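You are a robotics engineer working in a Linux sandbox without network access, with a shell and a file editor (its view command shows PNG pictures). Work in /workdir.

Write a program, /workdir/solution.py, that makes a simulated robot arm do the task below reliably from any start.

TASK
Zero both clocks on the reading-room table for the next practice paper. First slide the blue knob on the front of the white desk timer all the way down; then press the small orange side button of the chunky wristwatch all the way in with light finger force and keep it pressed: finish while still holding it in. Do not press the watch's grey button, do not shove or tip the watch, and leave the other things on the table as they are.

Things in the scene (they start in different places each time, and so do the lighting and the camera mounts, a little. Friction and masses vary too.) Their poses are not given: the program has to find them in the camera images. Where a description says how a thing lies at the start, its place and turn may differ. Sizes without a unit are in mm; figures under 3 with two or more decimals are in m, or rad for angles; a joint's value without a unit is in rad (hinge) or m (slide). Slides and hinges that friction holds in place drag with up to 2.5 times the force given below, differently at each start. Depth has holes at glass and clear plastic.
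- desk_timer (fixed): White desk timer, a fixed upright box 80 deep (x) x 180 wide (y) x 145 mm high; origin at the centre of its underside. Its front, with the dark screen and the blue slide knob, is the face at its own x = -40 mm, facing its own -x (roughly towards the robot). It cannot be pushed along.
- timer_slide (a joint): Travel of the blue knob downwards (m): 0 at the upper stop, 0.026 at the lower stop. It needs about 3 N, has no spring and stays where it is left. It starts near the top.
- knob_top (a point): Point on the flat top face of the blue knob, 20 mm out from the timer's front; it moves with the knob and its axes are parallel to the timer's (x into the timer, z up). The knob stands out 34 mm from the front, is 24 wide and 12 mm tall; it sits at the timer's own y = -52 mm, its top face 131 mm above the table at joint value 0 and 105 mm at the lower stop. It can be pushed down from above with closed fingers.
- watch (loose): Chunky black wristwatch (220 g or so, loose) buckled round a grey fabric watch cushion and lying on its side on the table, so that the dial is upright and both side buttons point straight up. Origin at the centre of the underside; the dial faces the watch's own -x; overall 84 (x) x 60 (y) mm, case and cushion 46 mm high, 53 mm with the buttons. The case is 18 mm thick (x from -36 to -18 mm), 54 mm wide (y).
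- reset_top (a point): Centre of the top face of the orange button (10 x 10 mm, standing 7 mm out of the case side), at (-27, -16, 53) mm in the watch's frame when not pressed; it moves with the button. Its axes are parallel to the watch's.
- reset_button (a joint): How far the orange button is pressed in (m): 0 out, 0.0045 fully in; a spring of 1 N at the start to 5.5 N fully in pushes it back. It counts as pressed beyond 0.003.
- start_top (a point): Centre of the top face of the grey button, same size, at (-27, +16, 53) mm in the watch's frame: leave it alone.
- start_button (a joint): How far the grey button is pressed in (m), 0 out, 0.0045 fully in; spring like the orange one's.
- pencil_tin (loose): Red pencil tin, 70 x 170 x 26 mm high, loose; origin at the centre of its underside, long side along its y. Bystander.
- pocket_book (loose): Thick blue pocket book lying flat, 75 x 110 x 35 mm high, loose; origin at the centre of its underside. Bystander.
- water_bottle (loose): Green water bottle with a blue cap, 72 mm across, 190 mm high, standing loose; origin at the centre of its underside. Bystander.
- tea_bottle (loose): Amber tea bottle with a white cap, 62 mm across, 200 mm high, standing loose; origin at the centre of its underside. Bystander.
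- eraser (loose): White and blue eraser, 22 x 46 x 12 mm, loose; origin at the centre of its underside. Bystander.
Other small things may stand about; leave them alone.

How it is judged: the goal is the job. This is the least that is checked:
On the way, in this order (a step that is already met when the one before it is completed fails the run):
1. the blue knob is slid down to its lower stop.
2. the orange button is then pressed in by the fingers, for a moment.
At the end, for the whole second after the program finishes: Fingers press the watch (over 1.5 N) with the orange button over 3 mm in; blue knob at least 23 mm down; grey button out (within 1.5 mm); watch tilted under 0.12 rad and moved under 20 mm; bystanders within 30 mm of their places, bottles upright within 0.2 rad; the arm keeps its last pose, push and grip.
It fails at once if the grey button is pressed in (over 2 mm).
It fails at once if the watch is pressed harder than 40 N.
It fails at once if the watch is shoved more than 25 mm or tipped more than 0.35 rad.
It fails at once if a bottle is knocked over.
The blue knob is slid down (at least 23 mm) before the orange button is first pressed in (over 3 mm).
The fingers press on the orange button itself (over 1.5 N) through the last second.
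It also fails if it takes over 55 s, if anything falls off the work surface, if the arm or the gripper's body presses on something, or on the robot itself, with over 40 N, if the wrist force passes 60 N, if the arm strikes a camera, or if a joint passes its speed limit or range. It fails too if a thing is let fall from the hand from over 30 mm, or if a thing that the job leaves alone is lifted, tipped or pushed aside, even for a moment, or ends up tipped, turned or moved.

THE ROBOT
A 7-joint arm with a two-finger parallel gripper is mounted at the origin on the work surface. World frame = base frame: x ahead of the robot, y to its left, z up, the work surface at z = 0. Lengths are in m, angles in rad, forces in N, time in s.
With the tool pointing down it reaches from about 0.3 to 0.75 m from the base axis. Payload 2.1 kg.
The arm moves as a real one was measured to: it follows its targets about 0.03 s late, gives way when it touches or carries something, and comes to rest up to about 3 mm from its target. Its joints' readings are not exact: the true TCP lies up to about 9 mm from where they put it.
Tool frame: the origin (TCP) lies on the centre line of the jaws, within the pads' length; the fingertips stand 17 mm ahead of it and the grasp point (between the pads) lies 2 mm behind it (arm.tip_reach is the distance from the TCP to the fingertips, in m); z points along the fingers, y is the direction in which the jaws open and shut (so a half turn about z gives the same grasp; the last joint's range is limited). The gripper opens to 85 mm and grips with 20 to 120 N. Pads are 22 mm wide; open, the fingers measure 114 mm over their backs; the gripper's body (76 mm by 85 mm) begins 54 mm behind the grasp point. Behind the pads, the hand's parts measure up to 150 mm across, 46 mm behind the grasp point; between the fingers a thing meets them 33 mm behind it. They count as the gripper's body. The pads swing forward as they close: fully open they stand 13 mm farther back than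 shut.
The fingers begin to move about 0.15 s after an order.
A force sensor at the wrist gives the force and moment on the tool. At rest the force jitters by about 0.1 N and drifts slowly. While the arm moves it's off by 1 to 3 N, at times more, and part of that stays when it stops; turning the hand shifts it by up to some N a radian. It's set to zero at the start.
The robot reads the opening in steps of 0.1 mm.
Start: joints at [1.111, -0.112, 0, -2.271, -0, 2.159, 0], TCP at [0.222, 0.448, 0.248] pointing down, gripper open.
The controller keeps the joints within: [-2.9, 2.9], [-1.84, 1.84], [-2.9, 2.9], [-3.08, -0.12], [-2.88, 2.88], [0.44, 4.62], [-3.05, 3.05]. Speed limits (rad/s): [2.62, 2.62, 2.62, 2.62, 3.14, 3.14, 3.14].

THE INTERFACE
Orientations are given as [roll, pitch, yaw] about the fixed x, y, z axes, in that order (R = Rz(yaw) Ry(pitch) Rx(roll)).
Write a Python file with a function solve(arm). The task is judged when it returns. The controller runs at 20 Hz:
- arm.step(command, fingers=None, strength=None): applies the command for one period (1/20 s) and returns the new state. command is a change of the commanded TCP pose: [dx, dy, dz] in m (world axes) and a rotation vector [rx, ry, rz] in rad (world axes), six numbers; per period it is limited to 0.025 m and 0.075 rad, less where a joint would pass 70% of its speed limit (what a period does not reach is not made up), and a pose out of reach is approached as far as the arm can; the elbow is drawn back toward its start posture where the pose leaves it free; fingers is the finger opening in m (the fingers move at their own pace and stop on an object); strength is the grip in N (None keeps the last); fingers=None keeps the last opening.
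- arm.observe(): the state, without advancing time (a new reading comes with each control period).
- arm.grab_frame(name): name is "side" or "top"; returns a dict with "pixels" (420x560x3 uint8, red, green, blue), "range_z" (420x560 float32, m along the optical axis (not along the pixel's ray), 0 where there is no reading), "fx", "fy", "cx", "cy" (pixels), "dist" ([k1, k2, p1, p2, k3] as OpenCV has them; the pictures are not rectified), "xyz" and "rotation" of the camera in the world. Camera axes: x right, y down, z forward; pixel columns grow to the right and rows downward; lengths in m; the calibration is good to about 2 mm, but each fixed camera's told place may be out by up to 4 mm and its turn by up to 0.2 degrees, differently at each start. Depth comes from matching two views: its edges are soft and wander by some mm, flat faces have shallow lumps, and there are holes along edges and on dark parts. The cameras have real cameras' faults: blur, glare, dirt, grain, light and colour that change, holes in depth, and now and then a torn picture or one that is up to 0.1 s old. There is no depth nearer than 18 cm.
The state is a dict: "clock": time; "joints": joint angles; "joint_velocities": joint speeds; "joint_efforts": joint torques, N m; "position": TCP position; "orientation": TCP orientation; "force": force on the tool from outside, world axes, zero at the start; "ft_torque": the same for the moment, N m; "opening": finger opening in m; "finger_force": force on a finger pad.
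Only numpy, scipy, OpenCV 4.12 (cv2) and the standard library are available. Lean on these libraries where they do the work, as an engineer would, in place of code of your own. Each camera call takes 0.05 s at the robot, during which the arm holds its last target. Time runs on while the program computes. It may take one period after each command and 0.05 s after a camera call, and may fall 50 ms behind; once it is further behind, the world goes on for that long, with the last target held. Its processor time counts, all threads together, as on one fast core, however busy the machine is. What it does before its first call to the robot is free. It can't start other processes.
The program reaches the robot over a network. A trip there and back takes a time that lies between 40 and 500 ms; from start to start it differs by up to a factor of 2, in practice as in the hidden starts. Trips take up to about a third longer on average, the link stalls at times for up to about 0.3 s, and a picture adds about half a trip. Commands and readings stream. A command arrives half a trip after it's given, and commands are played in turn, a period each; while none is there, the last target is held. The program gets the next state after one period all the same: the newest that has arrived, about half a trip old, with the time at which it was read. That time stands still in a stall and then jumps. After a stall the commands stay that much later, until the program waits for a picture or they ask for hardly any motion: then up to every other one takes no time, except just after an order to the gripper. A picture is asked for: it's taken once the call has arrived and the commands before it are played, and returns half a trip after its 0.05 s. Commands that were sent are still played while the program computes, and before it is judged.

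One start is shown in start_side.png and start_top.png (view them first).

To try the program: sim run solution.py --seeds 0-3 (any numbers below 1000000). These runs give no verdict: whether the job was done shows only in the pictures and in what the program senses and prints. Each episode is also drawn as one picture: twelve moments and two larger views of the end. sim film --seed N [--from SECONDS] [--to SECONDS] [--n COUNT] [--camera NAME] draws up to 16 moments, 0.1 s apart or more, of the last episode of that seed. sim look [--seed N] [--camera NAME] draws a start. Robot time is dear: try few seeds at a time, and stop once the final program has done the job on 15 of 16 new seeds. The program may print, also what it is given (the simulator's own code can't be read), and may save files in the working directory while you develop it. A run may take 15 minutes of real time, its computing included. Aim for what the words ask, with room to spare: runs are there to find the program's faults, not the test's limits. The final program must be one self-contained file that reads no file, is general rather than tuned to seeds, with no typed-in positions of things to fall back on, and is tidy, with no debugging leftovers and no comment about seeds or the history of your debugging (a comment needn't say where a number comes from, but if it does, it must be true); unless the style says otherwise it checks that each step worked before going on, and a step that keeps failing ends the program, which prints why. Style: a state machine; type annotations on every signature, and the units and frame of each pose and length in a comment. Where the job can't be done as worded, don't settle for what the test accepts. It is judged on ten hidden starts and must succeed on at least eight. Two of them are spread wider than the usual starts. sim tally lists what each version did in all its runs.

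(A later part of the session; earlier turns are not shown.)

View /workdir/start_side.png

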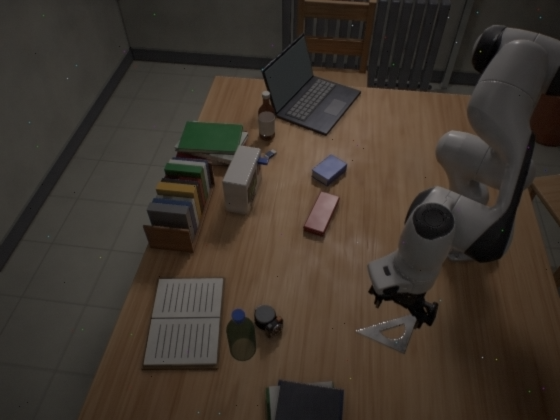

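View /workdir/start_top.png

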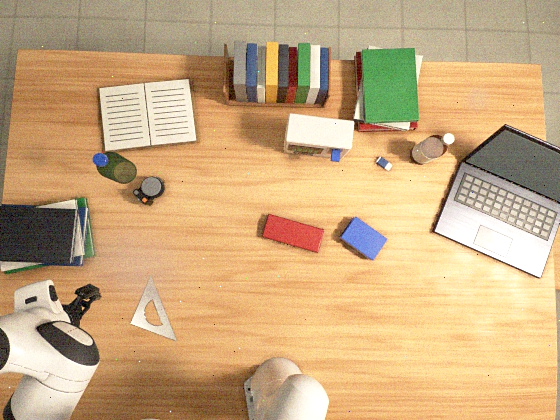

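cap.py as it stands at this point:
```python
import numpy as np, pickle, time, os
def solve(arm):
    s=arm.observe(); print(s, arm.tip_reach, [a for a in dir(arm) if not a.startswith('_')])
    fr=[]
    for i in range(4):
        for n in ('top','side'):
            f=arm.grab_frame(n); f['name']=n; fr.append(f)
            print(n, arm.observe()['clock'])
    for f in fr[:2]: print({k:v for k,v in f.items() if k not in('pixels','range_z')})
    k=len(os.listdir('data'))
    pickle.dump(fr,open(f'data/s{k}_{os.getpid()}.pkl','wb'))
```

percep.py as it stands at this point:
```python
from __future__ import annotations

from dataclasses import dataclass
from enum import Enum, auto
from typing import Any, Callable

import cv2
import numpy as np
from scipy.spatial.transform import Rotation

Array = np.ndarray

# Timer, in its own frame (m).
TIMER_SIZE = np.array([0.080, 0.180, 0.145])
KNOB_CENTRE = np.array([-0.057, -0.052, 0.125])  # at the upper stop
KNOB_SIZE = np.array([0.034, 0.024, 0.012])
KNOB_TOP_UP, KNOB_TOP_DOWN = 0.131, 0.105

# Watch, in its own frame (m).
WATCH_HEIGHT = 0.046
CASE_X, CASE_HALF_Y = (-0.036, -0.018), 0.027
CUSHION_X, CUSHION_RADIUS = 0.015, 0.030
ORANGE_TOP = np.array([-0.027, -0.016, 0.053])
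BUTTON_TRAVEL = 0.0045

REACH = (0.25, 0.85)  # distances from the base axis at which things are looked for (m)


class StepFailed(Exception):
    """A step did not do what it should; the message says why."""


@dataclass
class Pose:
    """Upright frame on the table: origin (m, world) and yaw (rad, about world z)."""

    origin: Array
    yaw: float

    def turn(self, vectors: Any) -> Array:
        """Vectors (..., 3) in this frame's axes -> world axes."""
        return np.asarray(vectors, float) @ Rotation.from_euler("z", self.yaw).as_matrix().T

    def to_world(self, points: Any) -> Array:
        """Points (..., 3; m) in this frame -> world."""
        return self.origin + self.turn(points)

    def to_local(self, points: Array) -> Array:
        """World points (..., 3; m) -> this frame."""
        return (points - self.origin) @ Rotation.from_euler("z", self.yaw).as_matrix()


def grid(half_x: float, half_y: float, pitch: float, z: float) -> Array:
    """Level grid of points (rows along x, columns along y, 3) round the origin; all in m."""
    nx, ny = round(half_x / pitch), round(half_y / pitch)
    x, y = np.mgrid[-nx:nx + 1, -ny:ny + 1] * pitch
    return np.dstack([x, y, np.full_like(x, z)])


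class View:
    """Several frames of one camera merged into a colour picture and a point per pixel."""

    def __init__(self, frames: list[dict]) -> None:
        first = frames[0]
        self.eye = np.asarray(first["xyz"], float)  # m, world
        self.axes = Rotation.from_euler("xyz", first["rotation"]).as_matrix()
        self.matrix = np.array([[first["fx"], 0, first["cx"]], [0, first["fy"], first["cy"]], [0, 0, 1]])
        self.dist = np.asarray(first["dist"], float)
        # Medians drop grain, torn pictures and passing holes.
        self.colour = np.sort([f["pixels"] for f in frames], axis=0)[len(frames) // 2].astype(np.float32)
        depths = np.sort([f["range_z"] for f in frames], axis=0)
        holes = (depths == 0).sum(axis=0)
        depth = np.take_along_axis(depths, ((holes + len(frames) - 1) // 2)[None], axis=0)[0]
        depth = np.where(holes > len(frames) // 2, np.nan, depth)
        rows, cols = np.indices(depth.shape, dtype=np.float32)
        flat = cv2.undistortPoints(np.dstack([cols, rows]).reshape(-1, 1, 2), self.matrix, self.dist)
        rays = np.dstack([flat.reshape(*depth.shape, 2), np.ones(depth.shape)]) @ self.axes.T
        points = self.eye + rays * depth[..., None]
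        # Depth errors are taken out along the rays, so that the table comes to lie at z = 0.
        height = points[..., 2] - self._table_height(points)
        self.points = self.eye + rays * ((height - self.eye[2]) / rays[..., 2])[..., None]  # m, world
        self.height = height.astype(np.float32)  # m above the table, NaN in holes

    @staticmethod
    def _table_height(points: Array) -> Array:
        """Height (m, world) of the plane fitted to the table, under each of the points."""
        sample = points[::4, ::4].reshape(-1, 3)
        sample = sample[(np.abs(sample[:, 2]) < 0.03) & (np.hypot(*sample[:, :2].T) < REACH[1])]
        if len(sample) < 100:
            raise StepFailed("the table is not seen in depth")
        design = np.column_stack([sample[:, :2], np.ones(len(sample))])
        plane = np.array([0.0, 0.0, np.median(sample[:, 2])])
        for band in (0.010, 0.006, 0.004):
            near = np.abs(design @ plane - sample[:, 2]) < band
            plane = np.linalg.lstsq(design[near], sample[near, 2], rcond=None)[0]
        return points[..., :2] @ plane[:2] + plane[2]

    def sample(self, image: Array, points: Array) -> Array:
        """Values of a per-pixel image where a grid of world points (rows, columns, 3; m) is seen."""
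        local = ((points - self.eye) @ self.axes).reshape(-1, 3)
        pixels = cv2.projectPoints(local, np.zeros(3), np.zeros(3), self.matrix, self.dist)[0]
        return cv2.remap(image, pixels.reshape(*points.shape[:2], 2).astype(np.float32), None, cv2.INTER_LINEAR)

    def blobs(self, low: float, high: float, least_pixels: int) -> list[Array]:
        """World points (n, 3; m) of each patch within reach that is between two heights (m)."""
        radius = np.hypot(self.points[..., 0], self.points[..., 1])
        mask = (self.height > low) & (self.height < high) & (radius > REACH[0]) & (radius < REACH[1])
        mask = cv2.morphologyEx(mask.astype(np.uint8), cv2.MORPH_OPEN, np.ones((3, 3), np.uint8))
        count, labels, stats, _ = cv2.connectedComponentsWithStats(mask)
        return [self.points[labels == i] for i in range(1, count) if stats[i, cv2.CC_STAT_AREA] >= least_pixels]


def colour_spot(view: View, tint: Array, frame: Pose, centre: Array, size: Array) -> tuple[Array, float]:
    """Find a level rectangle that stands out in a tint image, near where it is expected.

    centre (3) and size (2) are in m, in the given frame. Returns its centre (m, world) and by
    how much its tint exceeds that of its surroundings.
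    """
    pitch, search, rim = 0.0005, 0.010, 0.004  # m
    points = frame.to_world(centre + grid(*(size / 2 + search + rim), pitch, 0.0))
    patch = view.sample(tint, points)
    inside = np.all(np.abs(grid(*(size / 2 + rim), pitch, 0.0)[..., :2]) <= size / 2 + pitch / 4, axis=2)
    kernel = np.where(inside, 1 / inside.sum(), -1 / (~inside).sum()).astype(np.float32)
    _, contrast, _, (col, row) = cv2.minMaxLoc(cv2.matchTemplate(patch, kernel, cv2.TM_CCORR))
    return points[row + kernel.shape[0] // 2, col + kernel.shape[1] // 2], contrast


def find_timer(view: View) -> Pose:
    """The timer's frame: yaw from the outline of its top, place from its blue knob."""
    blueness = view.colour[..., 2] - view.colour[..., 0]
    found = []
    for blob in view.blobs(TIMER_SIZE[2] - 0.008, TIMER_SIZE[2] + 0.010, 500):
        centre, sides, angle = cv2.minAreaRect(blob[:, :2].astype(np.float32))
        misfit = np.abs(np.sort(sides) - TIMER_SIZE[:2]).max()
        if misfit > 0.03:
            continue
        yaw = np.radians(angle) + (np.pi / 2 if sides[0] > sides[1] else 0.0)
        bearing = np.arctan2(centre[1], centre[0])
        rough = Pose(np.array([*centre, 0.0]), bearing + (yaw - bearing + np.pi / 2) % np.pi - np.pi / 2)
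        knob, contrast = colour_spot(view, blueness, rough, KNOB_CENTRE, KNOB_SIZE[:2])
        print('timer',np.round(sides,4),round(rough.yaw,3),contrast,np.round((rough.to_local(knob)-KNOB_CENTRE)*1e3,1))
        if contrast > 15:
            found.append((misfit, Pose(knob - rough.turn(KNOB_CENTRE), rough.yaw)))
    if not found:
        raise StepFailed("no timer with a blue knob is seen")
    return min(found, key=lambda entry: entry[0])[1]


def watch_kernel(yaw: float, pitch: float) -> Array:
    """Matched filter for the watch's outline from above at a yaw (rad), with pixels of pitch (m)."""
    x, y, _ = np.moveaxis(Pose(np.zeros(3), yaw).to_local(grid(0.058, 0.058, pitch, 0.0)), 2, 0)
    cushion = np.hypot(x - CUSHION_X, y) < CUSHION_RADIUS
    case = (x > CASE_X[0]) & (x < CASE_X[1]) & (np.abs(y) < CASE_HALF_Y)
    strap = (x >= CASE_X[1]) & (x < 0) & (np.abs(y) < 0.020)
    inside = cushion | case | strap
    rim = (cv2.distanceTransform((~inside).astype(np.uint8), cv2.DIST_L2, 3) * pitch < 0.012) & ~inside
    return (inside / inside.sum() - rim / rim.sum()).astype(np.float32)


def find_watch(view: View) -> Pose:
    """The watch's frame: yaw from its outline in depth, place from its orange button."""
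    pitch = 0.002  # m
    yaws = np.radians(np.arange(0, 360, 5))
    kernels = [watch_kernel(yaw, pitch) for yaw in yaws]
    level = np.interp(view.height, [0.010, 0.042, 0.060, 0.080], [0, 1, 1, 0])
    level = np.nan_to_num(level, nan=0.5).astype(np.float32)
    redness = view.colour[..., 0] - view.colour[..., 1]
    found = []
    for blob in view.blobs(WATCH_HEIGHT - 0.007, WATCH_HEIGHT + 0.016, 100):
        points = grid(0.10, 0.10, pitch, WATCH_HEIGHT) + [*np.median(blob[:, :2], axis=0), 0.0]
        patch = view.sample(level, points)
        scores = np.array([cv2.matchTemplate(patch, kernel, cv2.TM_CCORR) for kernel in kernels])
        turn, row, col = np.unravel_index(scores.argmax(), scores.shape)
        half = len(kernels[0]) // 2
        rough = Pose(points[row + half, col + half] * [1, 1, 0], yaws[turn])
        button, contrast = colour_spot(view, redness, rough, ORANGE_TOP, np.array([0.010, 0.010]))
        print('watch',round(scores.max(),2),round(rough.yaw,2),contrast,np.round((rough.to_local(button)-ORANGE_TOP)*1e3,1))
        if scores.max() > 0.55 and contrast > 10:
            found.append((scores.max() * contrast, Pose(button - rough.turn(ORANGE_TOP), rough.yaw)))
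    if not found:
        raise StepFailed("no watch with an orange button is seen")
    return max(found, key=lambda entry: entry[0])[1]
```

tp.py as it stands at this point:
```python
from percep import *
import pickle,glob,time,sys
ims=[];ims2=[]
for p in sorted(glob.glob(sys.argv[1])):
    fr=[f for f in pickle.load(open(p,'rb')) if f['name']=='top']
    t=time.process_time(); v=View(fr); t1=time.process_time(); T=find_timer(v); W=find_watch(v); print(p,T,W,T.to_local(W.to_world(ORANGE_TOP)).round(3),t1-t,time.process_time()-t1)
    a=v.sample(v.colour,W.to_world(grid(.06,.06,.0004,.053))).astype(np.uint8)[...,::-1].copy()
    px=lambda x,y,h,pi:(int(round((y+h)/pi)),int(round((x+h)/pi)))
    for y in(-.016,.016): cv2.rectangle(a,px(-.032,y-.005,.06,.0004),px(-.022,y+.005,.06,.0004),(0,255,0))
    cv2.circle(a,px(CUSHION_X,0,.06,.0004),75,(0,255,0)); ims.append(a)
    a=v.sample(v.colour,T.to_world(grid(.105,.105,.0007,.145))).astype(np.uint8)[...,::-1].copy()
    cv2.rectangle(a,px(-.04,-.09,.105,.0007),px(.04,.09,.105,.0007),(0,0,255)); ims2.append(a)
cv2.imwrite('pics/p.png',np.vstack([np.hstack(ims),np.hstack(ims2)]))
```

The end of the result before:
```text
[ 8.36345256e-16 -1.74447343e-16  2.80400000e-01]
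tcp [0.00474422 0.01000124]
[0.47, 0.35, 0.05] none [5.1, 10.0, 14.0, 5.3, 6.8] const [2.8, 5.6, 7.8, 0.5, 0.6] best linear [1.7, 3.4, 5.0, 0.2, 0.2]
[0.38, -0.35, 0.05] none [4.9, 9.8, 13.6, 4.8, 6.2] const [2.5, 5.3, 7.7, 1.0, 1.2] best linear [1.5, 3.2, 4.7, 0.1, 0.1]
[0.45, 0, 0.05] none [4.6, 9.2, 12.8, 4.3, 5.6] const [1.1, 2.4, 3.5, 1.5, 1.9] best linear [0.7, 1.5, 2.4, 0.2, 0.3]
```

```bash
cd /workdir; cat > solution.py <<'E'
"""Slide the desk timer's blue knob down, then press and hold the watch's orange button.

The top camera finds the timer and the watch. Camera and arm can disagree by more than the
button is wide, so the closed fingertips first touch the fixed timer on its top, side and front
to measure the difference. Knob and button are then pushed under watch of the wrist force.

Units are m, rad, N and s. "World" is the base frame as the camera gives it; "arm frame" is the
base frame as the arm's readings give it: arm frame = world + the offset measured by touch.
The "tip" is the centre of the end face of the closed fingers.
"""
from __future__ import annotations

from dataclasses import dataclass
from enum import Enum, auto
from itertools import product
from typing import Any, Callable

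import cv2
import numpy as np
from numpy.typing import ArrayLike
from scipy.spatial.transform import Rotation

Array = np.ndarray
UP = np.array([0.0, 0.0, 1.0])

# Timer (m, timer frame).
TIMER_SIZE = np.array([0.080, 0.180, 0.145])
KNOB_SIZE = np.array([0.034, 0.024, 0.012])
KNOB_CENTRE = np.array([-0.057, -0.052, 0.125])  # at the upper stop
KNOB_TRAVEL = 0.026
KNOB_PUSH = np.array([-0.066, -0.052, 0.131])  # the tip's place on the knob, clear of the front

# Watch (m, watch frame).
WATCH_HEIGHT = 0.046
CASE_X, CASE_HALF_Y = (-0.036, -0.018), 0.027
CUSHION_X, CUSHION_RADIUS = 0.015, 0.030
ORANGE_TOP = np.array([-0.027, -0.016, 0.053])
BUTTON_WIDTH, BUTTON_TRAVEL = 0.010, 0.0045
# Aim shifts for successive tries; the one toward the grey button comes last.
AIM_SHIFTS = np.array([[0, 0, 0], [0, -0.007, 0], [0.007, 0, 0], [-0.007, 0, 0], [0, 0.006, 0]])

# Closed hand (m, tool frame): boxes that reach back from a distance behind the tip,
# as (that distance, half width along x, half width along y).
PAD_HALF_WIDTH = 0.011
HAND_BOXES = np.array([
    [0.000, PAD_HALF_WIDTH, 0.015],  # pads
    [0.036, 0.020, 0.035],  # finger links
    [0.055, 0.020, 0.075],  # knuckles
    [0.073, 0.038, 0.043],  # body
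    [0.165, 0.090, 0.090],  # wrist
])

PERIOD = 0.05  # s
REACH = (0.25, 0.85)  # m from the base axis, where things are looked for
TRAVEL_HEIGHT = 0.24  # m, tip above the table: over the bottles
HOP_HEIGHT = 0.165  # m, tip above the table: over the timer
HOVER = 0.005  # m, from the button up to where the press starts
STANDOFF = 0.06  # m, along the fingers from there back to where the approach starts

TOUCH_FORCE = 4.0  # N, ends a touch on the timer
KNOB_STOP_FORCE = 13.0  # N, well over the knob's drag
HOLD_FORCE = 8.0  # N, a little over the button's spring when fully in
BUMP_FORCE = 15.0  # N, ends a move that should be free
LAST_RETRY = 44.0  # s, no step is tried again after this


class StepFailed(Exception):
    """A step did not do what it should; the message says why."""


@dataclass
class Pose:
    """Upright frame: origin (m, world or arm frame) and yaw (rad, about the vertical)."""

    origin: Array
    yaw: float

    def turn(self, vectors: ArrayLike) -> Array:
        """Vectors (..., 3) in this frame's axes -> the parent's axes."""
        return np.asarray(vectors, float) @ Rotation.from_euler("z", self.yaw).as_matrix().T

    def to_parent(self, points: ArrayLike) -> Array:
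        """Points (..., 3; m) in this frame -> the parent frame."""
        return self.origin + self.turn(points)

    def to_local(self, points: Array) -> Array:
        """Points (..., 3; m) in the parent frame -> this frame."""
        return (points - self.origin) @ Rotation.from_euler("z", self.yaw).as_matrix()


def bearing(point: ArrayLike) -> float:
    """Direction (rad) of a point (m, world) from the base axis."""
    return float(np.arctan2(point[1], point[0]))


def at_height(point: Array, height: float) -> Array:
    """The point (m) moved vertically to a height (m) in the same frame."""
    return np.array([point[0], point[1], height])


def grid(half_x: float, half_y: float, pitch: float, z: float) -> Array:
    """Level grid of points (rows along x, columns along y, 3) round the origin; all in m."""
    nx, ny = round(half_x / pitch), round(half_y / pitch)
    x, y = np.mgrid[-nx:nx + 1, -ny:ny + 1] * pitch
    return np.dstack([x, y, np.full_like(x, z)])


# ---------------------------------------------------------------- seeing

class View:
    """Several frames of one camera merged into a colour picture and a point per pixel."""

    def __init__(self, frames: list[dict[str, Any]]) -> None:
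        first = frames[0]
        self.eye = np.asarray(first["xyz"], float)  # m, world
        self.axes = Rotation.from_euler("xyz", first["rotation"]).as_matrix()
        self.matrix = np.array([[first["fx"], 0, first["cx"]], [0, first["fy"], first["cy"]], [0, 0, 1]])
        self.dist = np.asarray(first["dist"], float)
        # Medians drop grain, torn pictures and passing holes.
        self.colour = np.median([f["pixels"] for f in frames], axis=0).astype(np.float32)
        depths = np.sort([f["range_z"] for f in frames], axis=0)
        holes = (depths == 0).sum(axis=0)
        depth = np.take_along_axis(depths, ((holes + len(frames) - 1) // 2)[None], axis=0)[0]
        depth = np.where(holes > len(frames) // 2, np.nan, depth)
        rows, cols = np.indices(depth.shape, dtype=np.float32)
        flat = cv2.undistortPoints(np.dstack([cols, rows]).reshape(-1, 1, 2), self.matrix, self.dist)
        rays = np.dstack([flat.reshape(*depth.shape, 2), np.ones(depth.shape)]) @ self.axes.T
        raw = self.eye + rays * depth[..., None]
        # Depth errors are taken out along the rays, so that the table comes to lie at z = 0.
        self.height = (raw[..., 2] - self._table_height(raw)).astype(np.float32)  # m, NaN in holes
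        self.points = self.eye + rays * ((self.height - self.eye[2]) / rays[..., 2])[..., None]  # m, world

    @staticmethod
    def _table_height(points: Array) -> Array:
        """Height (m, world) of the plane fitted to the table, under each point (m, world)."""
        sample = points[::4, ::4].reshape(-1, 3)
        sample = sample[(np.abs(sample[:, 2]) < 0.03) & (np.hypot(*sample[:, :2].T) < REACH[1])]
        if len(sample) < 100:
            raise StepFailed("the table is not seen in depth")
        design = np.column_stack([sample[:, :2], np.ones(len(sample))])
        plane = np.array([0.0, 0.0, np.median(sample[:, 2])])
        for band in (0.010, 0.006, 0.004):  # m
            near = np.abs(design @ plane - sample[:, 2]) < band
            plane = np.linalg.lstsq(design[near], sample[near, 2], rcond=None)[0]
        return points[..., :2] @ plane[:2] + plane[2]

    def sample(self, image: Array, points: Array) -> Array:
        """Values of a per-pixel image where a grid of points (rows, columns, 3; m, world) is seen."""
        local = ((points - self.eye) @ self.axes).reshape(-1, 3)
        pixels = cv2.projectPoints(local, np.zeros(3), np.zeros(3), self.matrix, self.dist)[0]
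        return cv2.remap(image, pixels.reshape(*points.shape[:2], 2).astype(np.float32), None, cv2.INTER_LINEAR)

    def blobs(self, low: float, high: float, least_pixels: int) -> list[Array]:
        """Points (n, 3; m, world) of each patch within reach that lies between two heights (m)."""
        radius = np.hypot(self.points[..., 0], self.points[..., 1])
        mask = (self.height > low) & (self.height < high) & (radius > REACH[0]) & (radius < REACH[1])
        mask = cv2.morphologyEx(mask.astype(np.uint8), cv2.MORPH_OPEN, np.ones((3, 3), np.uint8))
        count, labels, stats, _ = cv2.connectedComponentsWithStats(mask)
        return [self.points[labels == i] for i in range(1, count) if stats[i, cv2.CC_STAT_AREA] >= least_pixels]


def colour_spot(view: View, tint: Array, frame: Pose, centre: Array, size: Array) -> tuple[Array, float]:
    """Find a level rectangle that stands out in a tint image, near where it is expected.

    centre (3) and size (2) are in m, in the given frame. Returns the centre found (m, world)
    and by how much the tint there exceeds that of the surroundings.
    """
    pitch, search, rim = 0.0005, 0.010, 0.004  # m
    points = frame.to_parent(centre + grid(*(size / 2 + search + rim), pitch, 0.0))
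    inside = np.all(np.abs(grid(*(size / 2 + rim), pitch, 0.0)[..., :2]) <= size / 2 + pitch / 4, axis=2)
    kernel = np.where(inside, 1 / inside.sum(), -1 / (~inside).sum()).astype(np.float32)
    _, contrast, _, (col, row) = cv2.minMaxLoc(cv2.matchTemplate(view.sample(tint, points), kernel, cv2.TM_CCORR))
    return points[row + kernel.shape[0] // 2, col + kernel.shape[1] // 2], contrast


def timer_yaw(view: View, rough: Pose) -> float:
    """The timer's yaw (rad, world) from the colour edges round its top, given a rough frame."""
    local = grid(*(TIMER_SIZE[:2] / 2 + 0.015), 0.001, TIMER_SIZE[2])
    patch = cv2.GaussianBlur(view.sample(view.colour, rough.to_parent(local))[..., 2], (0, 0), 2.0)
    gradient = cv2.Scharr(patch, cv2.CV_32F, 0, 1) + 1j * cv2.Scharr(patch, cv2.CV_32F, 1, 0)
    outside = (np.abs(local[..., :2]) - TIMER_SIZE[:2] / 2).max(axis=2)  # m beyond the outline
    edges = gradient[(np.abs(outside) < 0.008) & (local[..., 0] > -0.03)]  # back and sides
    # Four times the angle is the same for all sides of a rectangle.
    return rough.yaw + float(np.angle(np.sum(np.abs(edges) ** 2 * np.exp(4j * np.angle(edges))))) / 4


def find_timer(view: View) -> Pose:
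    """The timer's frame (world): yaw from the outline of its top, place from its blue knob."""
    blueness = view.colour[..., 2] - view.colour[..., 0]
    found = []
    for blob in view.blobs(TIMER_SIZE[2] - 0.008, TIMER_SIZE[2] + 0.010, 500):
        centre, sides, angle = cv2.minAreaRect(blob[:, :2].astype(np.float32))
        misfit = np.abs(np.sort(sides) - TIMER_SIZE[:2]).max()  # m
        if misfit > 0.025:
            continue
        yaw = np.radians(angle) + (np.pi / 2 if sides[0] > sides[1] else 0.0)
        yaw -= np.pi * round((yaw - bearing(centre)) / np.pi)  # the front faces the robot
        rough = Pose(np.array([*centre, 0.0]), yaw)
        rough.yaw = timer_yaw(view, rough)
        knob, contrast = colour_spot(view, blueness, rough, KNOB_CENTRE, KNOB_SIZE[:2])
        if contrast > 15:
            found.append((misfit, Pose(knob - rough.turn(KNOB_CENTRE), rough.yaw)))
    if not found:
        raise StepFailed("no timer with a blue knob is seen")
    return min(found, key=lambda entry: entry[0])[1]


def watch_kernel(yaw: float, pitch: float) -> Array:
    """Matched filter for the watch's outline from above at a yaw (rad), with pixels of pitch (m)."""
    x, y, _ = np.moveaxis(Pose(np.zeros(3), yaw).to_local(grid(0.058, 0.058, pitch, 0.0)), 2, 0)
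    cushion = np.hypot(x - CUSHION_X, y) < CUSHION_RADIUS
    case = (x > CASE_X[0]) & (x < CASE_X[1]) & (np.abs(y) < CASE_HALF_Y)
    strap = (x >= CASE_X[1]) & (x < 0) & (np.abs(y) < 0.020)
    inside = cushion | case | strap
    rim = (cv2.distanceTransform((~inside).astype(np.uint8), cv2.DIST_L2, 3) * pitch < 0.012) & ~inside
    return (inside / inside.sum() - rim / rim.sum()).astype(np.float32)


def find_watch(view: View) -> Pose:
    """The watch's frame (world): yaw from its outline in depth, place from its orange button."""
    pitch = 0.002  # m
    yaws = np.radians(np.arange(0, 360, 5))
    kernels = [watch_kernel(yaw, pitch) for yaw in yaws]
    half = len(kernels[0]) // 2
    level = np.interp(view.height, [0.020, 0.042, 0.060, 0.080], [0, 1, 1, 0])  # 1 at the watch's height
    level = np.nan_to_num(level, nan=0.5).astype(np.float32)
    redness = view.colour[..., 0] - view.colour[..., 1]
    found = []
    for blob in view.blobs(WATCH_HEIGHT - 0.007, WATCH_HEIGHT + 0.016, 100):
        points = grid(0.12, 0.12, pitch, WATCH_HEIGHT) + [*np.median(blob[:, :2], axis=0), 0.0]
        patch = view.sample(level, points)
        fits = np.array([cv2.matchTemplate(patch, kernel, cv2.TM_CCORR) for kernel in kernels])
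        if fits.max() < 0.6:
            continue
        turn, row, col = np.unravel_index(fits.argmax(), fits.shape)
        rough = Pose(at_height(points[row + half, col + half], 0.0), yaws[turn])
        button, contrast = colour_spot(view, redness, rough, ORANGE_TOP, np.full(2, BUTTON_WIDTH))
        if contrast > 8:
            found.append((fits.max(), Pose(button - rough.turn(ORANGE_TOP), rough.yaw)))
    if not found:
        raise StepFailed("no watch with an orange button is seen")
    return max(found, key=lambda entry: entry[0])[1]


def obstacle_points(view: View, timer: Pose, button: Array) -> Array:
    """Points (n, 3; m, world) on what stands round the button (m, world) once the knob is down."""
    seen = view.points[(view.height > 0.065) & (view.height < TRAVEL_HEIGHT - 0.02)]
    local = timer.to_local(seen)
    seen = seen[(np.abs(local[:, 0] + 0.017) > 0.072) | (np.abs(local[:, 1]) > 0.105)]  # timer and knob
    # Only a bottle's cap shows in depth: fill in a body under whatever is that tall.
    tall = seen[seen[:, 2] > 0.17][::4]
    bodies = [tall + [0.025 * np.cos(angle), 0.025 * np.sin(angle), -drop]
              for angle, drop in product(np.arange(8) * np.pi / 4, (0.02, 0.07))]
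    seen = np.unique(np.round(np.vstack([seen, *bodies]) / 0.008), axis=0) * 0.008
    top = grid(*TIMER_SIZE[:2] / 2, 0.005, TIMER_SIZE[2])
    front = [top[0] - drop * UP for drop in np.arange(0.01, 0.10, 0.01)]
    corners = np.array(list(product(np.linspace(-0.5, 0.5, 7), np.linspace(-0.5, 0.5, 7), (-0.5, 0.5))))
    knob = KNOB_CENTRE - KNOB_TRAVEL * UP + corners * KNOB_SIZE
    points = np.vstack([seen, timer.to_parent(np.vstack([top.reshape(-1, 3), *front, knob]))])
    return points[np.hypot(*(points - button)[:, :2].T) < 0.25]


# ---------------------------------------------------------------- planning

def tool_turn(yaw: float, lean: float = 0.0) -> Rotation:
    """Tool orientation (world): down, x axis at a yaw (rad), leaning (rad) about the jaws' axis."""
    return Rotation.from_euler("xyz", [np.pi, lean, yaw])


def clearance(points: Array, tip: Array, turn: Rotation) -> float:
    """Least gap (m; negative for overlap) between points and the hand at a tip pose (m, world)."""
    local = (points - tip) @ turn.as_matrix()
    beyond = np.stack([np.abs(local[:, :1]) - HAND_BOXES[:, 1],
                       np.abs(local[:, 1:2]) - HAND_BOXES[:, 2],
                       local[:, 2:] + HAND_BOXES[:, 0]])
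    gaps = np.linalg.norm(np.maximum(beyond, 0), axis=0) + np.minimum(beyond.max(axis=0), 0)
    return float(gaps.min(initial=1.0))


def contact_tip(button: Array, turn: Rotation) -> Array:
    """Where the tip is (m, world) as the fingers meet the top of the button (m, world).

    A leaning fingertip has a low edge. It may overhang the button only so far as it stays off
    the watch's case, and is aimed at the middle of the range that this leaves.
    """
    across = turn.apply([1.0, 0.0, 0.0])
    across *= 1.0 if across[2] >= 0 else -1.0  # from the low edge to the high one
    level = np.hypot(*across[:2])
    slope = max(across[2] / level, 1e-6)
    spare = ORANGE_TOP[2] - BUTTON_TRAVEL - WATCH_HEIGHT - 0.0005  # m, pressed button over the case
    back = min(spare / slope / 2, PAD_HALF_WIDTH)  # m, from the button's centre to the low edge
    edge = button - back * at_height(across, 0.0) / level - max(back - BUTTON_WIDTH / 2, 0.0) * slope * UP
    return edge + PAD_HALF_WIDTH * across


def approach_path(contact: Array, turn: Rotation) -> list[Array]:
    """Tip places that lead down to a contact, all in m in its frame: overhead, standoff, hover."""
    hover = contact + HOVER * UP
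    standoff = hover - turn.apply([0.0, 0.0, STANDOFF])
    return [at_height(standoff, TRAVEL_HEIGHT), standoff, hover]


def plan_press(watch: Pose, obstacles: Array) -> Rotation:
    """The most upright tool orientation (world) that gets to the button with room round the hand."""
    button = watch.to_parent(ORANGE_TOP)
    yaws = watch.yaw + np.radians(np.arange(0, 180, 10))
    yaws -= np.pi * np.round((yaws - bearing(button)) / np.pi)  # keeps the last joint mid-range
    best, best_gap = tool_turn(yaws[0]), -np.inf
    # The gap asked for (m) shrinks with the lean (rad), as a lean makes the button harder to hit.
    for lean in np.arange(0.0, 0.95, 0.1):
        wanted = 0.010 - 0.008 * lean
        options = []
        for yaw, sign in product(yaws, (-1, 1) if lean else (1,)):
            turn = tool_turn(yaw, sign * lean)
            contact = contact_tip(button, turn)
            _, standoff, hover = approach_path(contact, turn)
            tips = (contact - BUTTON_TRAVEL * UP, hover, standoff, standoff + 0.05 * UP)
            gap = min(clearance(obstacles, tip, turn) for tip in tips)
            # With room to spare, the fingertips' thin side is turned toward the grey button.
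            options.append((min(gap, 0.025) - 0.004 * abs(np.sin(yaw - watch.yaw)), gap, turn))
        _, gap, turn = max(options, key=lambda option: option[0])
        if gap >= wanted:
            return turn
        if gap > best_gap:
            best, best_gap = turn, gap
    if best_gap < -0.002:
        raise StepFailed("there is no room for the hand at the orange button")
    return best


# ---------------------------------------------------------------- moving

class Hand:
    """The arm with closed fingers, commanded by tip place (m, arm frame) and tool orientation."""

    def __init__(self, arm: Any) -> None:
        self.arm = arm
        self.state = arm.observe()
        self.fresh = True  # whether the last step brought a new reading
        self.trip = 0.1  # s, over the network and back
        self.target_turn = self.turn()
        self.target = self.tip()  # m, arm frame

    def turn(self) -> Rotation:
        """Measured tool orientation (arm frame)."""
        return Rotation.from_euler("xyz", self.state["orientation"])

    def tip(self) -> Array:
        """Measured tip place (m, arm frame)."""
        return self.state["position"] + self.turn().apply([0.0, 0.0, self.arm.tip_reach])

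    def look(self, count: int) -> View:
        """Merge some frames of the top camera; the time they take gives the network's delay."""
        start = self.arm.observe()["clock"]
        frames = [self.arm.grab_frame("top") for _ in range(count)]
        self.state = self.arm.observe()
        self.trip = max(((self.state["clock"] - start) / count - 0.05) / 1.5, PERIOD)
        return View(frames)

    def close(self) -> None:
        """Order the fingers to shut."""
        self.state = self.arm.step(np.zeros(6), fingers=0.0, strength=40.0)

    def step(self, tip: Array, turn: Rotation) -> None:
        """Command a tip place (m, arm frame) and an orientation for one period."""
        reach = [0.0, 0.0, self.arm.tip_reach]
        shift = (tip - turn.apply(reach)) - (self.target - self.target_turn.apply(reach))
        spin = (turn * self.target_turn.inv()).as_rotvec()
        clock = self.state["clock"]
        self.state = self.arm.step(np.concatenate([shift, spin]))
        self.fresh = self.state["clock"] > clock
        self.target, self.target_turn = tip, turn

    def rest(self) -> tuple[Array, Array]:
        """Wait for the arm to stand still; return the mean tip (m, arm frame) and force (N, world)."""
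        start = self.state["clock"]
        tips, forces = [], []
        while True:
            self.step(self.target, self.target_turn)
            waited = self.state["clock"] - start - self.trip
            if self.fresh and waited > 0.1:
                tips, forces = [*tips[-3:], self.tip()], [*forces[-3:], self.state["force"]]
                if len(tips) == 4 and (np.ptp(tips, axis=0).max() < 0.0003 or waited > 1.2):
                    return np.mean(tips, axis=0), np.mean(forces, axis=0)

    def move(self, tip: Array, turn: Rotation | None = None, speed: float = 0.35, guard: bool = True) -> None:
        """Move smoothly and straight to a tip place (m, arm frame), at up to a speed (m/s)."""
        start, start_turn, force = self.target, self.target_turn, self.state["force"]
        spin = np.zeros(3) if turn is None else (turn * start_turn.inv()).as_rotvec()
        length, angle = np.linalg.norm(tip - start), np.linalg.norm(spin)
        duration = max(np.pi / 2 * length / speed, np.pi / 2 * angle / 1.2, np.sqrt(6.0 * length), 0.15)
        phases = np.linspace(0.0, np.pi, int(np.ceil(duration / PERIOD)) + 1)[1:]
        for share in (1 - np.cos(phases)) / 2:
            self.step(start + share * (tip - start), Rotation.from_rotvec(share * spin) * start_turn)
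            if guard and np.linalg.norm(self.state["force"] - force) > BUMP_FORCE:
                raise StepFailed("the hand bumped into something")

    def arrive(self, tip: Array, turn: Rotation) -> None:
        """Move to a tip place (m, arm frame) and take out what the arm falls short of it by."""
        self.move(tip, turn)
        reached, _ = self.rest()
        if np.linalg.norm(reached - tip) > 0.03 or (self.turn() * turn.inv()).magnitude() > 0.2:
            self.target, self.target_turn = self.tip(), self.turn()
            raise StepFailed("the arm did not get to its target")
        if np.linalg.norm(reached - tip) > 0.003 or (self.turn() * turn.inv()).magnitude() > 0.015:
            self.target, self.target_turn = self.tip(), self.turn()
            self.move(tip, turn)

    def push(self, direction: Array, distance: float, speed: float, limit: float) -> tuple[Array, Array]:
        """Advance along a unit direction (world axes) at a speed (m/s) until a force (N) opposes it.

        Fails if that takes more than the distance (m). Returns the force reading before the
        push (N, world) and rows of (tip place (m, arm frame), opposing force (N)) on the way.
        """
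        start, zero = self.rest()
        trace = [[*start, 0.0]]
        first_target = self.target
        while min(row[3] for row in trace[-2:]) < limit:
            overdriven = (self.target - first_target) @ direction > distance + 0.02
            if (self.tip() - start) @ direction > distance or overdriven:
                raise StepFailed("the fingers met no stop where there should be one")
            advance = speed * PERIOD if self.fresh else 0.0  # no blind pushing while the link stalls
            self.step(self.target + advance * direction, self.target_turn)
            if self.fresh:
                trace.append([*self.tip(), (zero - self.state["force"]) @ direction])
        return zero, np.array(trace)

    def touch(self, direction: Array, distance: float) -> Array:
        """Touch a surface along a unit direction (world axes) within a distance (m), and let go.

        Returns the tip place (m, arm frame) at the touch.
        """
        zero, _ = self.push(direction, distance, 0.014, TOUCH_FORCE)
        tip, force = self.rest()
        if (zero - force) @ direction < TOUCH_FORCE / 2:
            raise StepFailed("what felt like a touch did not last")
        self.move(self.target - ((self.target - tip) @ direction + 0.008) * direction, guard=False)
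        return tip

    def withdraw(self, height: float) -> None:
        """Back out along the fingers if they lean, then rise to at least a tip height (m, arm frame)."""
        fingers = self.target_turn.apply(UP)
        if fingers[2] > -0.999:
            self.move(self.target + HOVER * UP - STANDOFF * fingers, guard=False)
        if self.target[2] < height:
            self.move(at_height(self.target, height), guard=False)


# ---------------------------------------------------------------- the job

class State(Enum):
    SURVEY = auto()
    TOUCH_TOP = auto()
    TOUCH_SIDE = auto()
    TOUCH_FRONT = auto()
    SLIDE_KNOB = auto()
    PRESS_BUTTON = auto()
    HOLDING = auto()


class Job:
    """The state machine: a state's handler checks its own result and returns the next state."""

    timer: Pose  # world
    watch: Pose  # world
    press_turn: Rotation  # world

    def __init__(self, arm: Any) -> None:
        self.hand = Hand(arm)
        self.offset = np.zeros(3)  # m, timer axes: arm frame minus world, at the timer
        self.failures = 0  # of the present state

    def run(self) -> None:
        """Go through the states; one that keeps failing ends the program."""
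        handlers: dict[State, Callable[[], State]] = {
            State.SURVEY: self.survey,
            State.TOUCH_TOP: self.touch_top,
            State.TOUCH_SIDE: self.touch_side,
            State.TOUCH_FRONT: self.touch_front,
            State.SLIDE_KNOB: self.slide_knob,
            State.PRESS_BUTTON: self.press_button,
        }
        state = State.SURVEY
        while state is not State.HOLDING:
            try:
                state, self.failures = handlers[state](), 0
            except StepFailed as reason:
                self.failures += 1
                print(f"{state.name} failed: {reason}")
                tries = len(AIM_SHIFTS) if state is State.PRESS_BUTTON else 3
                self.hand.withdraw(HOP_HEIGHT + 0.01)
                if self.failures >= tries or self.hand.state["clock"] > LAST_RETRY:
                    print(f"Giving up in {state.name} after {self.failures} tries: {reason}")
                    return

    def by_timer(self, point: ArrayLike) -> Array:
        """A point (m) in the timer's frame -> arm frame, with the offset as far as it is known."""
        return self.timer.to_parent(self.offset + point)

    def by_watch(self, point: Array) -> Array:
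        """A point (m, world) near the watch -> arm frame.

        The arm's share of the offset swings round with its base and the camera's does not, so
        the offset is turned by half the swing from the timer to the watch.
        """
        swing = bearing(point) - bearing(self.timer.to_parent(KNOB_CENTRE))
        return point + Rotation.from_euler("z", self.timer.yaw + swing / 2).apply(self.offset)

    def touch_timer(self, axis: int, sense: float, surface: Array, turn: Rotation) -> None:
        """Measure the offset along a timer axis by moving along it (sense +1 or -1) into a face.

        surface (m, timer frame) is where the tip is when the fingers touch that face.
        """
        margin = 0.020  # m, more than camera and arm can disagree by
        direction = sense * np.eye(3)[axis]
        start = self.by_timer(surface - margin * direction)
        self.hand.arrive(at_height(start, self.by_timer(HOP_HEIGHT * UP)[2]), turn)
        self.hand.move(start)
        tip = self.hand.touch(self.timer.turn(direction), 2 * margin)
        offset = (self.timer.to_local(tip) - surface)[axis]
        if abs(offset) > margin - 0.002:
            raise StepFailed(f"the timer was felt {1000 * offset:.0f} mm from where it was seen")
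        self.offset[axis] = offset
        self.hand.withdraw(self.by_timer(HOP_HEIGHT * UP)[2])

    def survey(self) -> State:
        """Find the timer and the watch, and choose how to get at the button."""
        self.hand.close()
        view = self.hand.look(7)
        self.timer, self.watch = find_timer(view), find_watch(view)
        obstacles = obstacle_points(view, self.timer, self.watch.to_parent(ORANGE_TOP))
        self.press_turn = plan_press(self.watch, obstacles)
        return State.TOUCH_TOP

    def touch_top(self) -> State:
        """Travel to the timer and measure the offset in height."""
        surface = np.array([-0.010, -0.055, TIMER_SIZE[2]])  # m, timer frame
        turn = tool_turn(self.timer.yaw + np.pi / 2)
        self.hand.move(at_height(self.by_timer(surface), TRAVEL_HEIGHT), turn)
        if self.hand.state["opening"] > 0.003:
            self.hand.close()
            raise StepFailed("the fingers did not shut")
        self.touch_timer(2, -1.0, surface, turn)
        return State.TOUCH_SIDE

    def touch_side(self) -> State:
        """Measure the offset along the timer's front, with the pads' edges on its side."""
        surface = np.array([-0.015, -TIMER_SIZE[1] / 2 - PAD_HALF_WIDTH, TIMER_SIZE[2] - 0.014])  # m, timer frame
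        self.touch_timer(1, 1.0, surface, tool_turn(self.timer.yaw + np.pi / 2))
        return State.TOUCH_FRONT

    def touch_front(self) -> State:
        """Measure the offset across the timer's front, with the pads' edges on it beside the knob."""
        surface = np.array([-TIMER_SIZE[0] / 2 - PAD_HALF_WIDTH, -0.015, TIMER_SIZE[2] - 0.014])  # m, timer frame
        self.touch_timer(0, 1.0, surface, tool_turn(self.timer.yaw))
        return State.SLIDE_KNOB

    def slide_knob(self) -> State:
        """Push the knob down until it stops, and check by the tip's height that this is its stop."""
        hand, lead = self.hand, 0.006  # m above the knob at which the push starts
        hand.arrive(self.by_timer(at_height(KNOB_PUSH, HOP_HEIGHT)), tool_turn(self.timer.yaw))
        hand.move(self.by_timer(KNOB_PUSH + lead * UP))
        hand.push(-UP, lead + KNOB_TRAVEL + 0.008, 0.014, KNOB_STOP_FORCE + 4.0 * self.failures)
        tip, _ = hand.rest()
        travel = self.by_timer(KNOB_PUSH)[2] - tip[2]  # m
        if not -0.002 < travel - KNOB_TRAVEL < 0.004:
            raise StepFailed(f"the knob stopped {1000 * travel:.1f} mm down")
        print(f"Knob at its lower stop, {1000 * travel:.1f} mm down")
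        hand.withdraw(TRAVEL_HEIGHT)
        return State.PRESS_BUTTON

    def press_button(self) -> State:
        """Press the orange button to its stop, and check that it gave way like the button."""
        hand, turn = self.hand, self.press_turn
        aim = self.watch.to_parent(ORANGE_TOP + AIM_SHIFTS[self.failures])  # m, world
        contact = self.by_watch(contact_tip(aim, turn))  # m, arm frame
        overhead, standoff, hover = approach_path(contact, turn)
        if self.failures == 0 or np.linalg.norm((hand.target - overhead)[:2]) > 0.02:
            hand.withdraw(TRAVEL_HEIGHT)
            hand.move(overhead, turn)
        hand.arrive(standoff, turn)
        hand.move(hover, speed=0.08)
        reached, _ = hand.rest()
        hand.move(hand.target + at_height(hover - reached, 0.0))
        zero, trace = hand.push(-UP, HOVER + BUTTON_TRAVEL + 0.006, 0.005, HOLD_FORCE - 2.0)
        tip, force = self.ease_to_hold(zero)
        # The spring takes 3.5 mm from 2 N to the stop; the case and the cushion do not give way.
        give = trace[trace[:, 3] < 2.0][-1, 2] - tip[2]  # m
        if give < 0.0025 or abs(contact[2] - BUTTON_TRAVEL - tip[2]) > 0.006:
            raise StepFailed(f"what was pressed is not the button: it gave {1000 * give:.1f} mm")
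        print(f"Holding the orange button with {force[2]:.1f} N; it gave {1000 * give:.1f} mm beyond 2 N")
        return State.HOLDING

    def ease_to_hold(self, zero: Array) -> tuple[Array, Array]:
        """Bring the push to the holding force and ease off the sideways load on the watch.

        zero is the force reading without contact (N, world). Returns the tip place (m, arm
        frame) and the contact force (N, world).
        """
        compliance = 0.0004  # m/N, about the arm's own
        for _ in range(5):
            tip, force = self.hand.rest()
            excess = force - zero - HOLD_FORCE * UP
            if -0.5 < excess[2] < 1.5 and np.hypot(*excess[:2]) < 1.5:
                return tip, force - zero
            self.hand.move(self.hand.target + np.clip(compliance * excess, -0.002, 0.002))
        tip, force = self.hand.rest()
        if not HOLD_FORCE - 1.5 < (force - zero)[2] < 2 * HOLD_FORCE:
            raise StepFailed(f"the push settled at {(force - zero)[2]:.1f} N")
        return tip, force - zero


def solve(arm: Any) -> None:
    """Do the job; returns with the orange button held in."""
    Job(arm).run()
E
cat > tp.py <<'E'
from solution import *
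import pickle,glob,time,sys,solution
ims=[];ims2=[]
cs=solution.colour_spot
def spy(v,t,f,c,s):
    r=cs(v,t,f,c,s); print('   spot',round(r[1]),((f.to_local(r[0])-c)*1e3).round(1)[:2],end=''); return r
solution.colour_spot=spy
for p in sorted(sum([glob.glob(a) for a in sys.argv[1:]],[])):
    fr=pickle.load(open(p,'rb'))
    if isinstance(fr,dict): fr=fr['frames']
    fr=[f for f in fr if f['name']=='top'][:7]
    t=time.process_time(); v=View(fr); T=find_timer(v); W=find_watch(v); t1=time.process_time(); b=W.to_parent(ORANGE_TOP)
    ob=obstacle_points(v,T,b); R=plan_press(W,ob); c=contact_tip(b,R)
    print('\n',p,T.origin.round(3),round(T.yaw,3),b.round(3),round(W.yaw,2),'b in T',T.to_local(b).round(3)[:2],len(ob),R.as_euler('xyz').round(2)[1:],round(min(clearance(ob,c+z*UP,R) for z in(-.0045,.005)),4),round(t1-t,2),round(time.process_time()-t1,2))
    a=v.sample(v.colour,W.to_parent(grid(.06,.06,.0004,.053))).astype(np.uint8)[...,::-1].copy()
    px=lambda x,y,h,pi:(int(round((y+h)/pi)),int(round((x+h)/pi)))
    for y in(-.016,.016): cv2.rectangle(a,px(-.032,y-.005,.06,.0004),px(-.022,y+.005,.06,.0004),(0,255,0))
    cv2.circle(a,px(CUSHION_X,0,.06,.0004),75,(0,255,0)); ims.append(a)
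    a=v.sample(v.colour,T.to_parent(grid(.105,.105,.0007,.145))).astype(np.uint8)[...,::-1].copy()
    cv2.rectangle(a,px(-.04,-.09,.105,.0007),px(.04,.09,.105,.0007),(0,0,255)); ims2.append(a[30:230])
t=[np.vstack([a,b]) for a,b in zip(ims,ims2)]; t+=[t[0]*0]*(-len(t)%6)
cv2.imwrite('pics/p.png',np.vstack([np.hstack(t[i:i+6]) for i in range(0,len(t),6)]))
E
sim run cap.py --seeds 11,18,20,12,25,15 | grep ^seed; python3 tp.py 'data/s*'
```

View /workdir/pics/p.png

```text
seed 11: ran (2.63 s)
seed 18: ran (2.69 s)
seed 20: ran (2.74 s)
seed 12: ran (2.28 s)
seed 25: ran (2.77 s)
seed 15: ran (2.42 s)
   spot 93 [ 2.5 -1.5]   spot 40 [ 1.5 -0. ]
 data/s0_887.pkl [ 0.641 -0.035  0.   ] -0.172 [ 0.552 -0.052  0.053] 1.57 b in T [-0.085 -0.032] 1061 [-0.6 -0.7] 0.0098 0.19 0.1
   spot 79 [ 0. -2.]   spot 13 [2.  3.5]
 data/s10_6122.pkl [0.575 0.095 0.   ] -0.339 [ 0.344 -0.319  0.053] 4.36 b in T [-0.079 -0.467] 110 [ 0.   -1.92] 0.0841 0.14 0.01
   spot 154 [-1.   0.5]   spot 15 [ 5.5 -4.5]
 data/s11_6124.pkl [0.584 0.098 0.   ] -0.436 [ 0.32  -0.316  0.053] 5.59 b in T [-0.065 -0.487] 114 [ 0.  -0.7] 0.1032 0.15 0.01
   spot 96 [-0.   0.5]   spot 47 [2.5 1.5]
 data/s12_7741.pkl [0.579 0.096 0.   ] -0.317 [ 0.472 -0.023  0.053] 2.18 b in T [-0.064 -0.146] 1090 [0.   0.79] 0.0231 0.15 0.02
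   spot 74 [-0.5 -0.5]   spot 46 [3.  0.5]
 data/s13_7738.pkl [ 0.586 -0.094  0.   ] -0.41 [ 0.465 -0.013  0.053] 6.2 b in T [-0.143  0.025] 1087 [ 0.   -0.09] 0.026 0.14 0.02
   spot 71 [-2. -3.]   spot 36 [2.  0.5]
 data/s1_888.pkl [0.581 0.027 0.   ] 0.293 [ 0.391 -0.246  0.053] 0.79 b in T [-0.261 -0.206] 173 [0.   0.79] 0.0779 0.14 0.01
   spot 106 [ 0.5 -1.5]   spot 29 [4. 0.]
 data/s2_889.pkl [0.674 0.054 0.   ] 0.189 [ 0.447 -0.029  0.053] 6.02 b in T [-0.239 -0.039] 819 [ 0.   -0.26] 0.1047 0.14 0.02
   spot 109 [ 0. -2.]   spot 34 [ 5.5 -0. ]
 data/s3_886.pkl [0.673 0.087 0.   ] -0.099 [0.453 0.308 0.053] 0.44 b in T [-0.24   0.198] 409 [0.   0.44] 0.0567 0.13 0.01
   spot 91 [ 1.  -0.5]   spot 36 [2. 2.]
 data/s4_2502.pkl [ 0.681 -0.065  0.   ] -0.198 [0.494 0.185 0.053] 5.24 b in T [-0.233  0.209] 258 [ 0.   -1.05] 0.0917 0.14 0.02
   spot 118 [-0.5 -0. ]   spot 49 [1.  2.5]
 data/s5_2503.pkl [0.62  0.021 0.   ] 0.046 [ 0.54  -0.018  0.053] 3.14 b in T [-0.082 -0.035] 1068 [-0.7  0. ] 0.0075 0.14 0.11
   spot 118 [ 0.  -0.5]   spot 48 [ 4.5 -2. ]
 data/s8_6126.pkl [0.614 0.014 0.   ] -0.088 [0.53  0.093 0.053] 1.75 b in T [-0.091  0.071] 1061 [ 0.   -0.17] 0.0113 0.14 0.02
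   spot 109 [ 2.5 -2.5]   spot 42 [ 1.5 -0. ]
 data/s9_6123.pkl [ 0.596 -0.006  0.   ] -0.195 [0.474 0.065 0.053] 4.8 b in T [-0.134  0.045] 1060 [ 0.   -0.96] 0.0272 0.14 0.02
```

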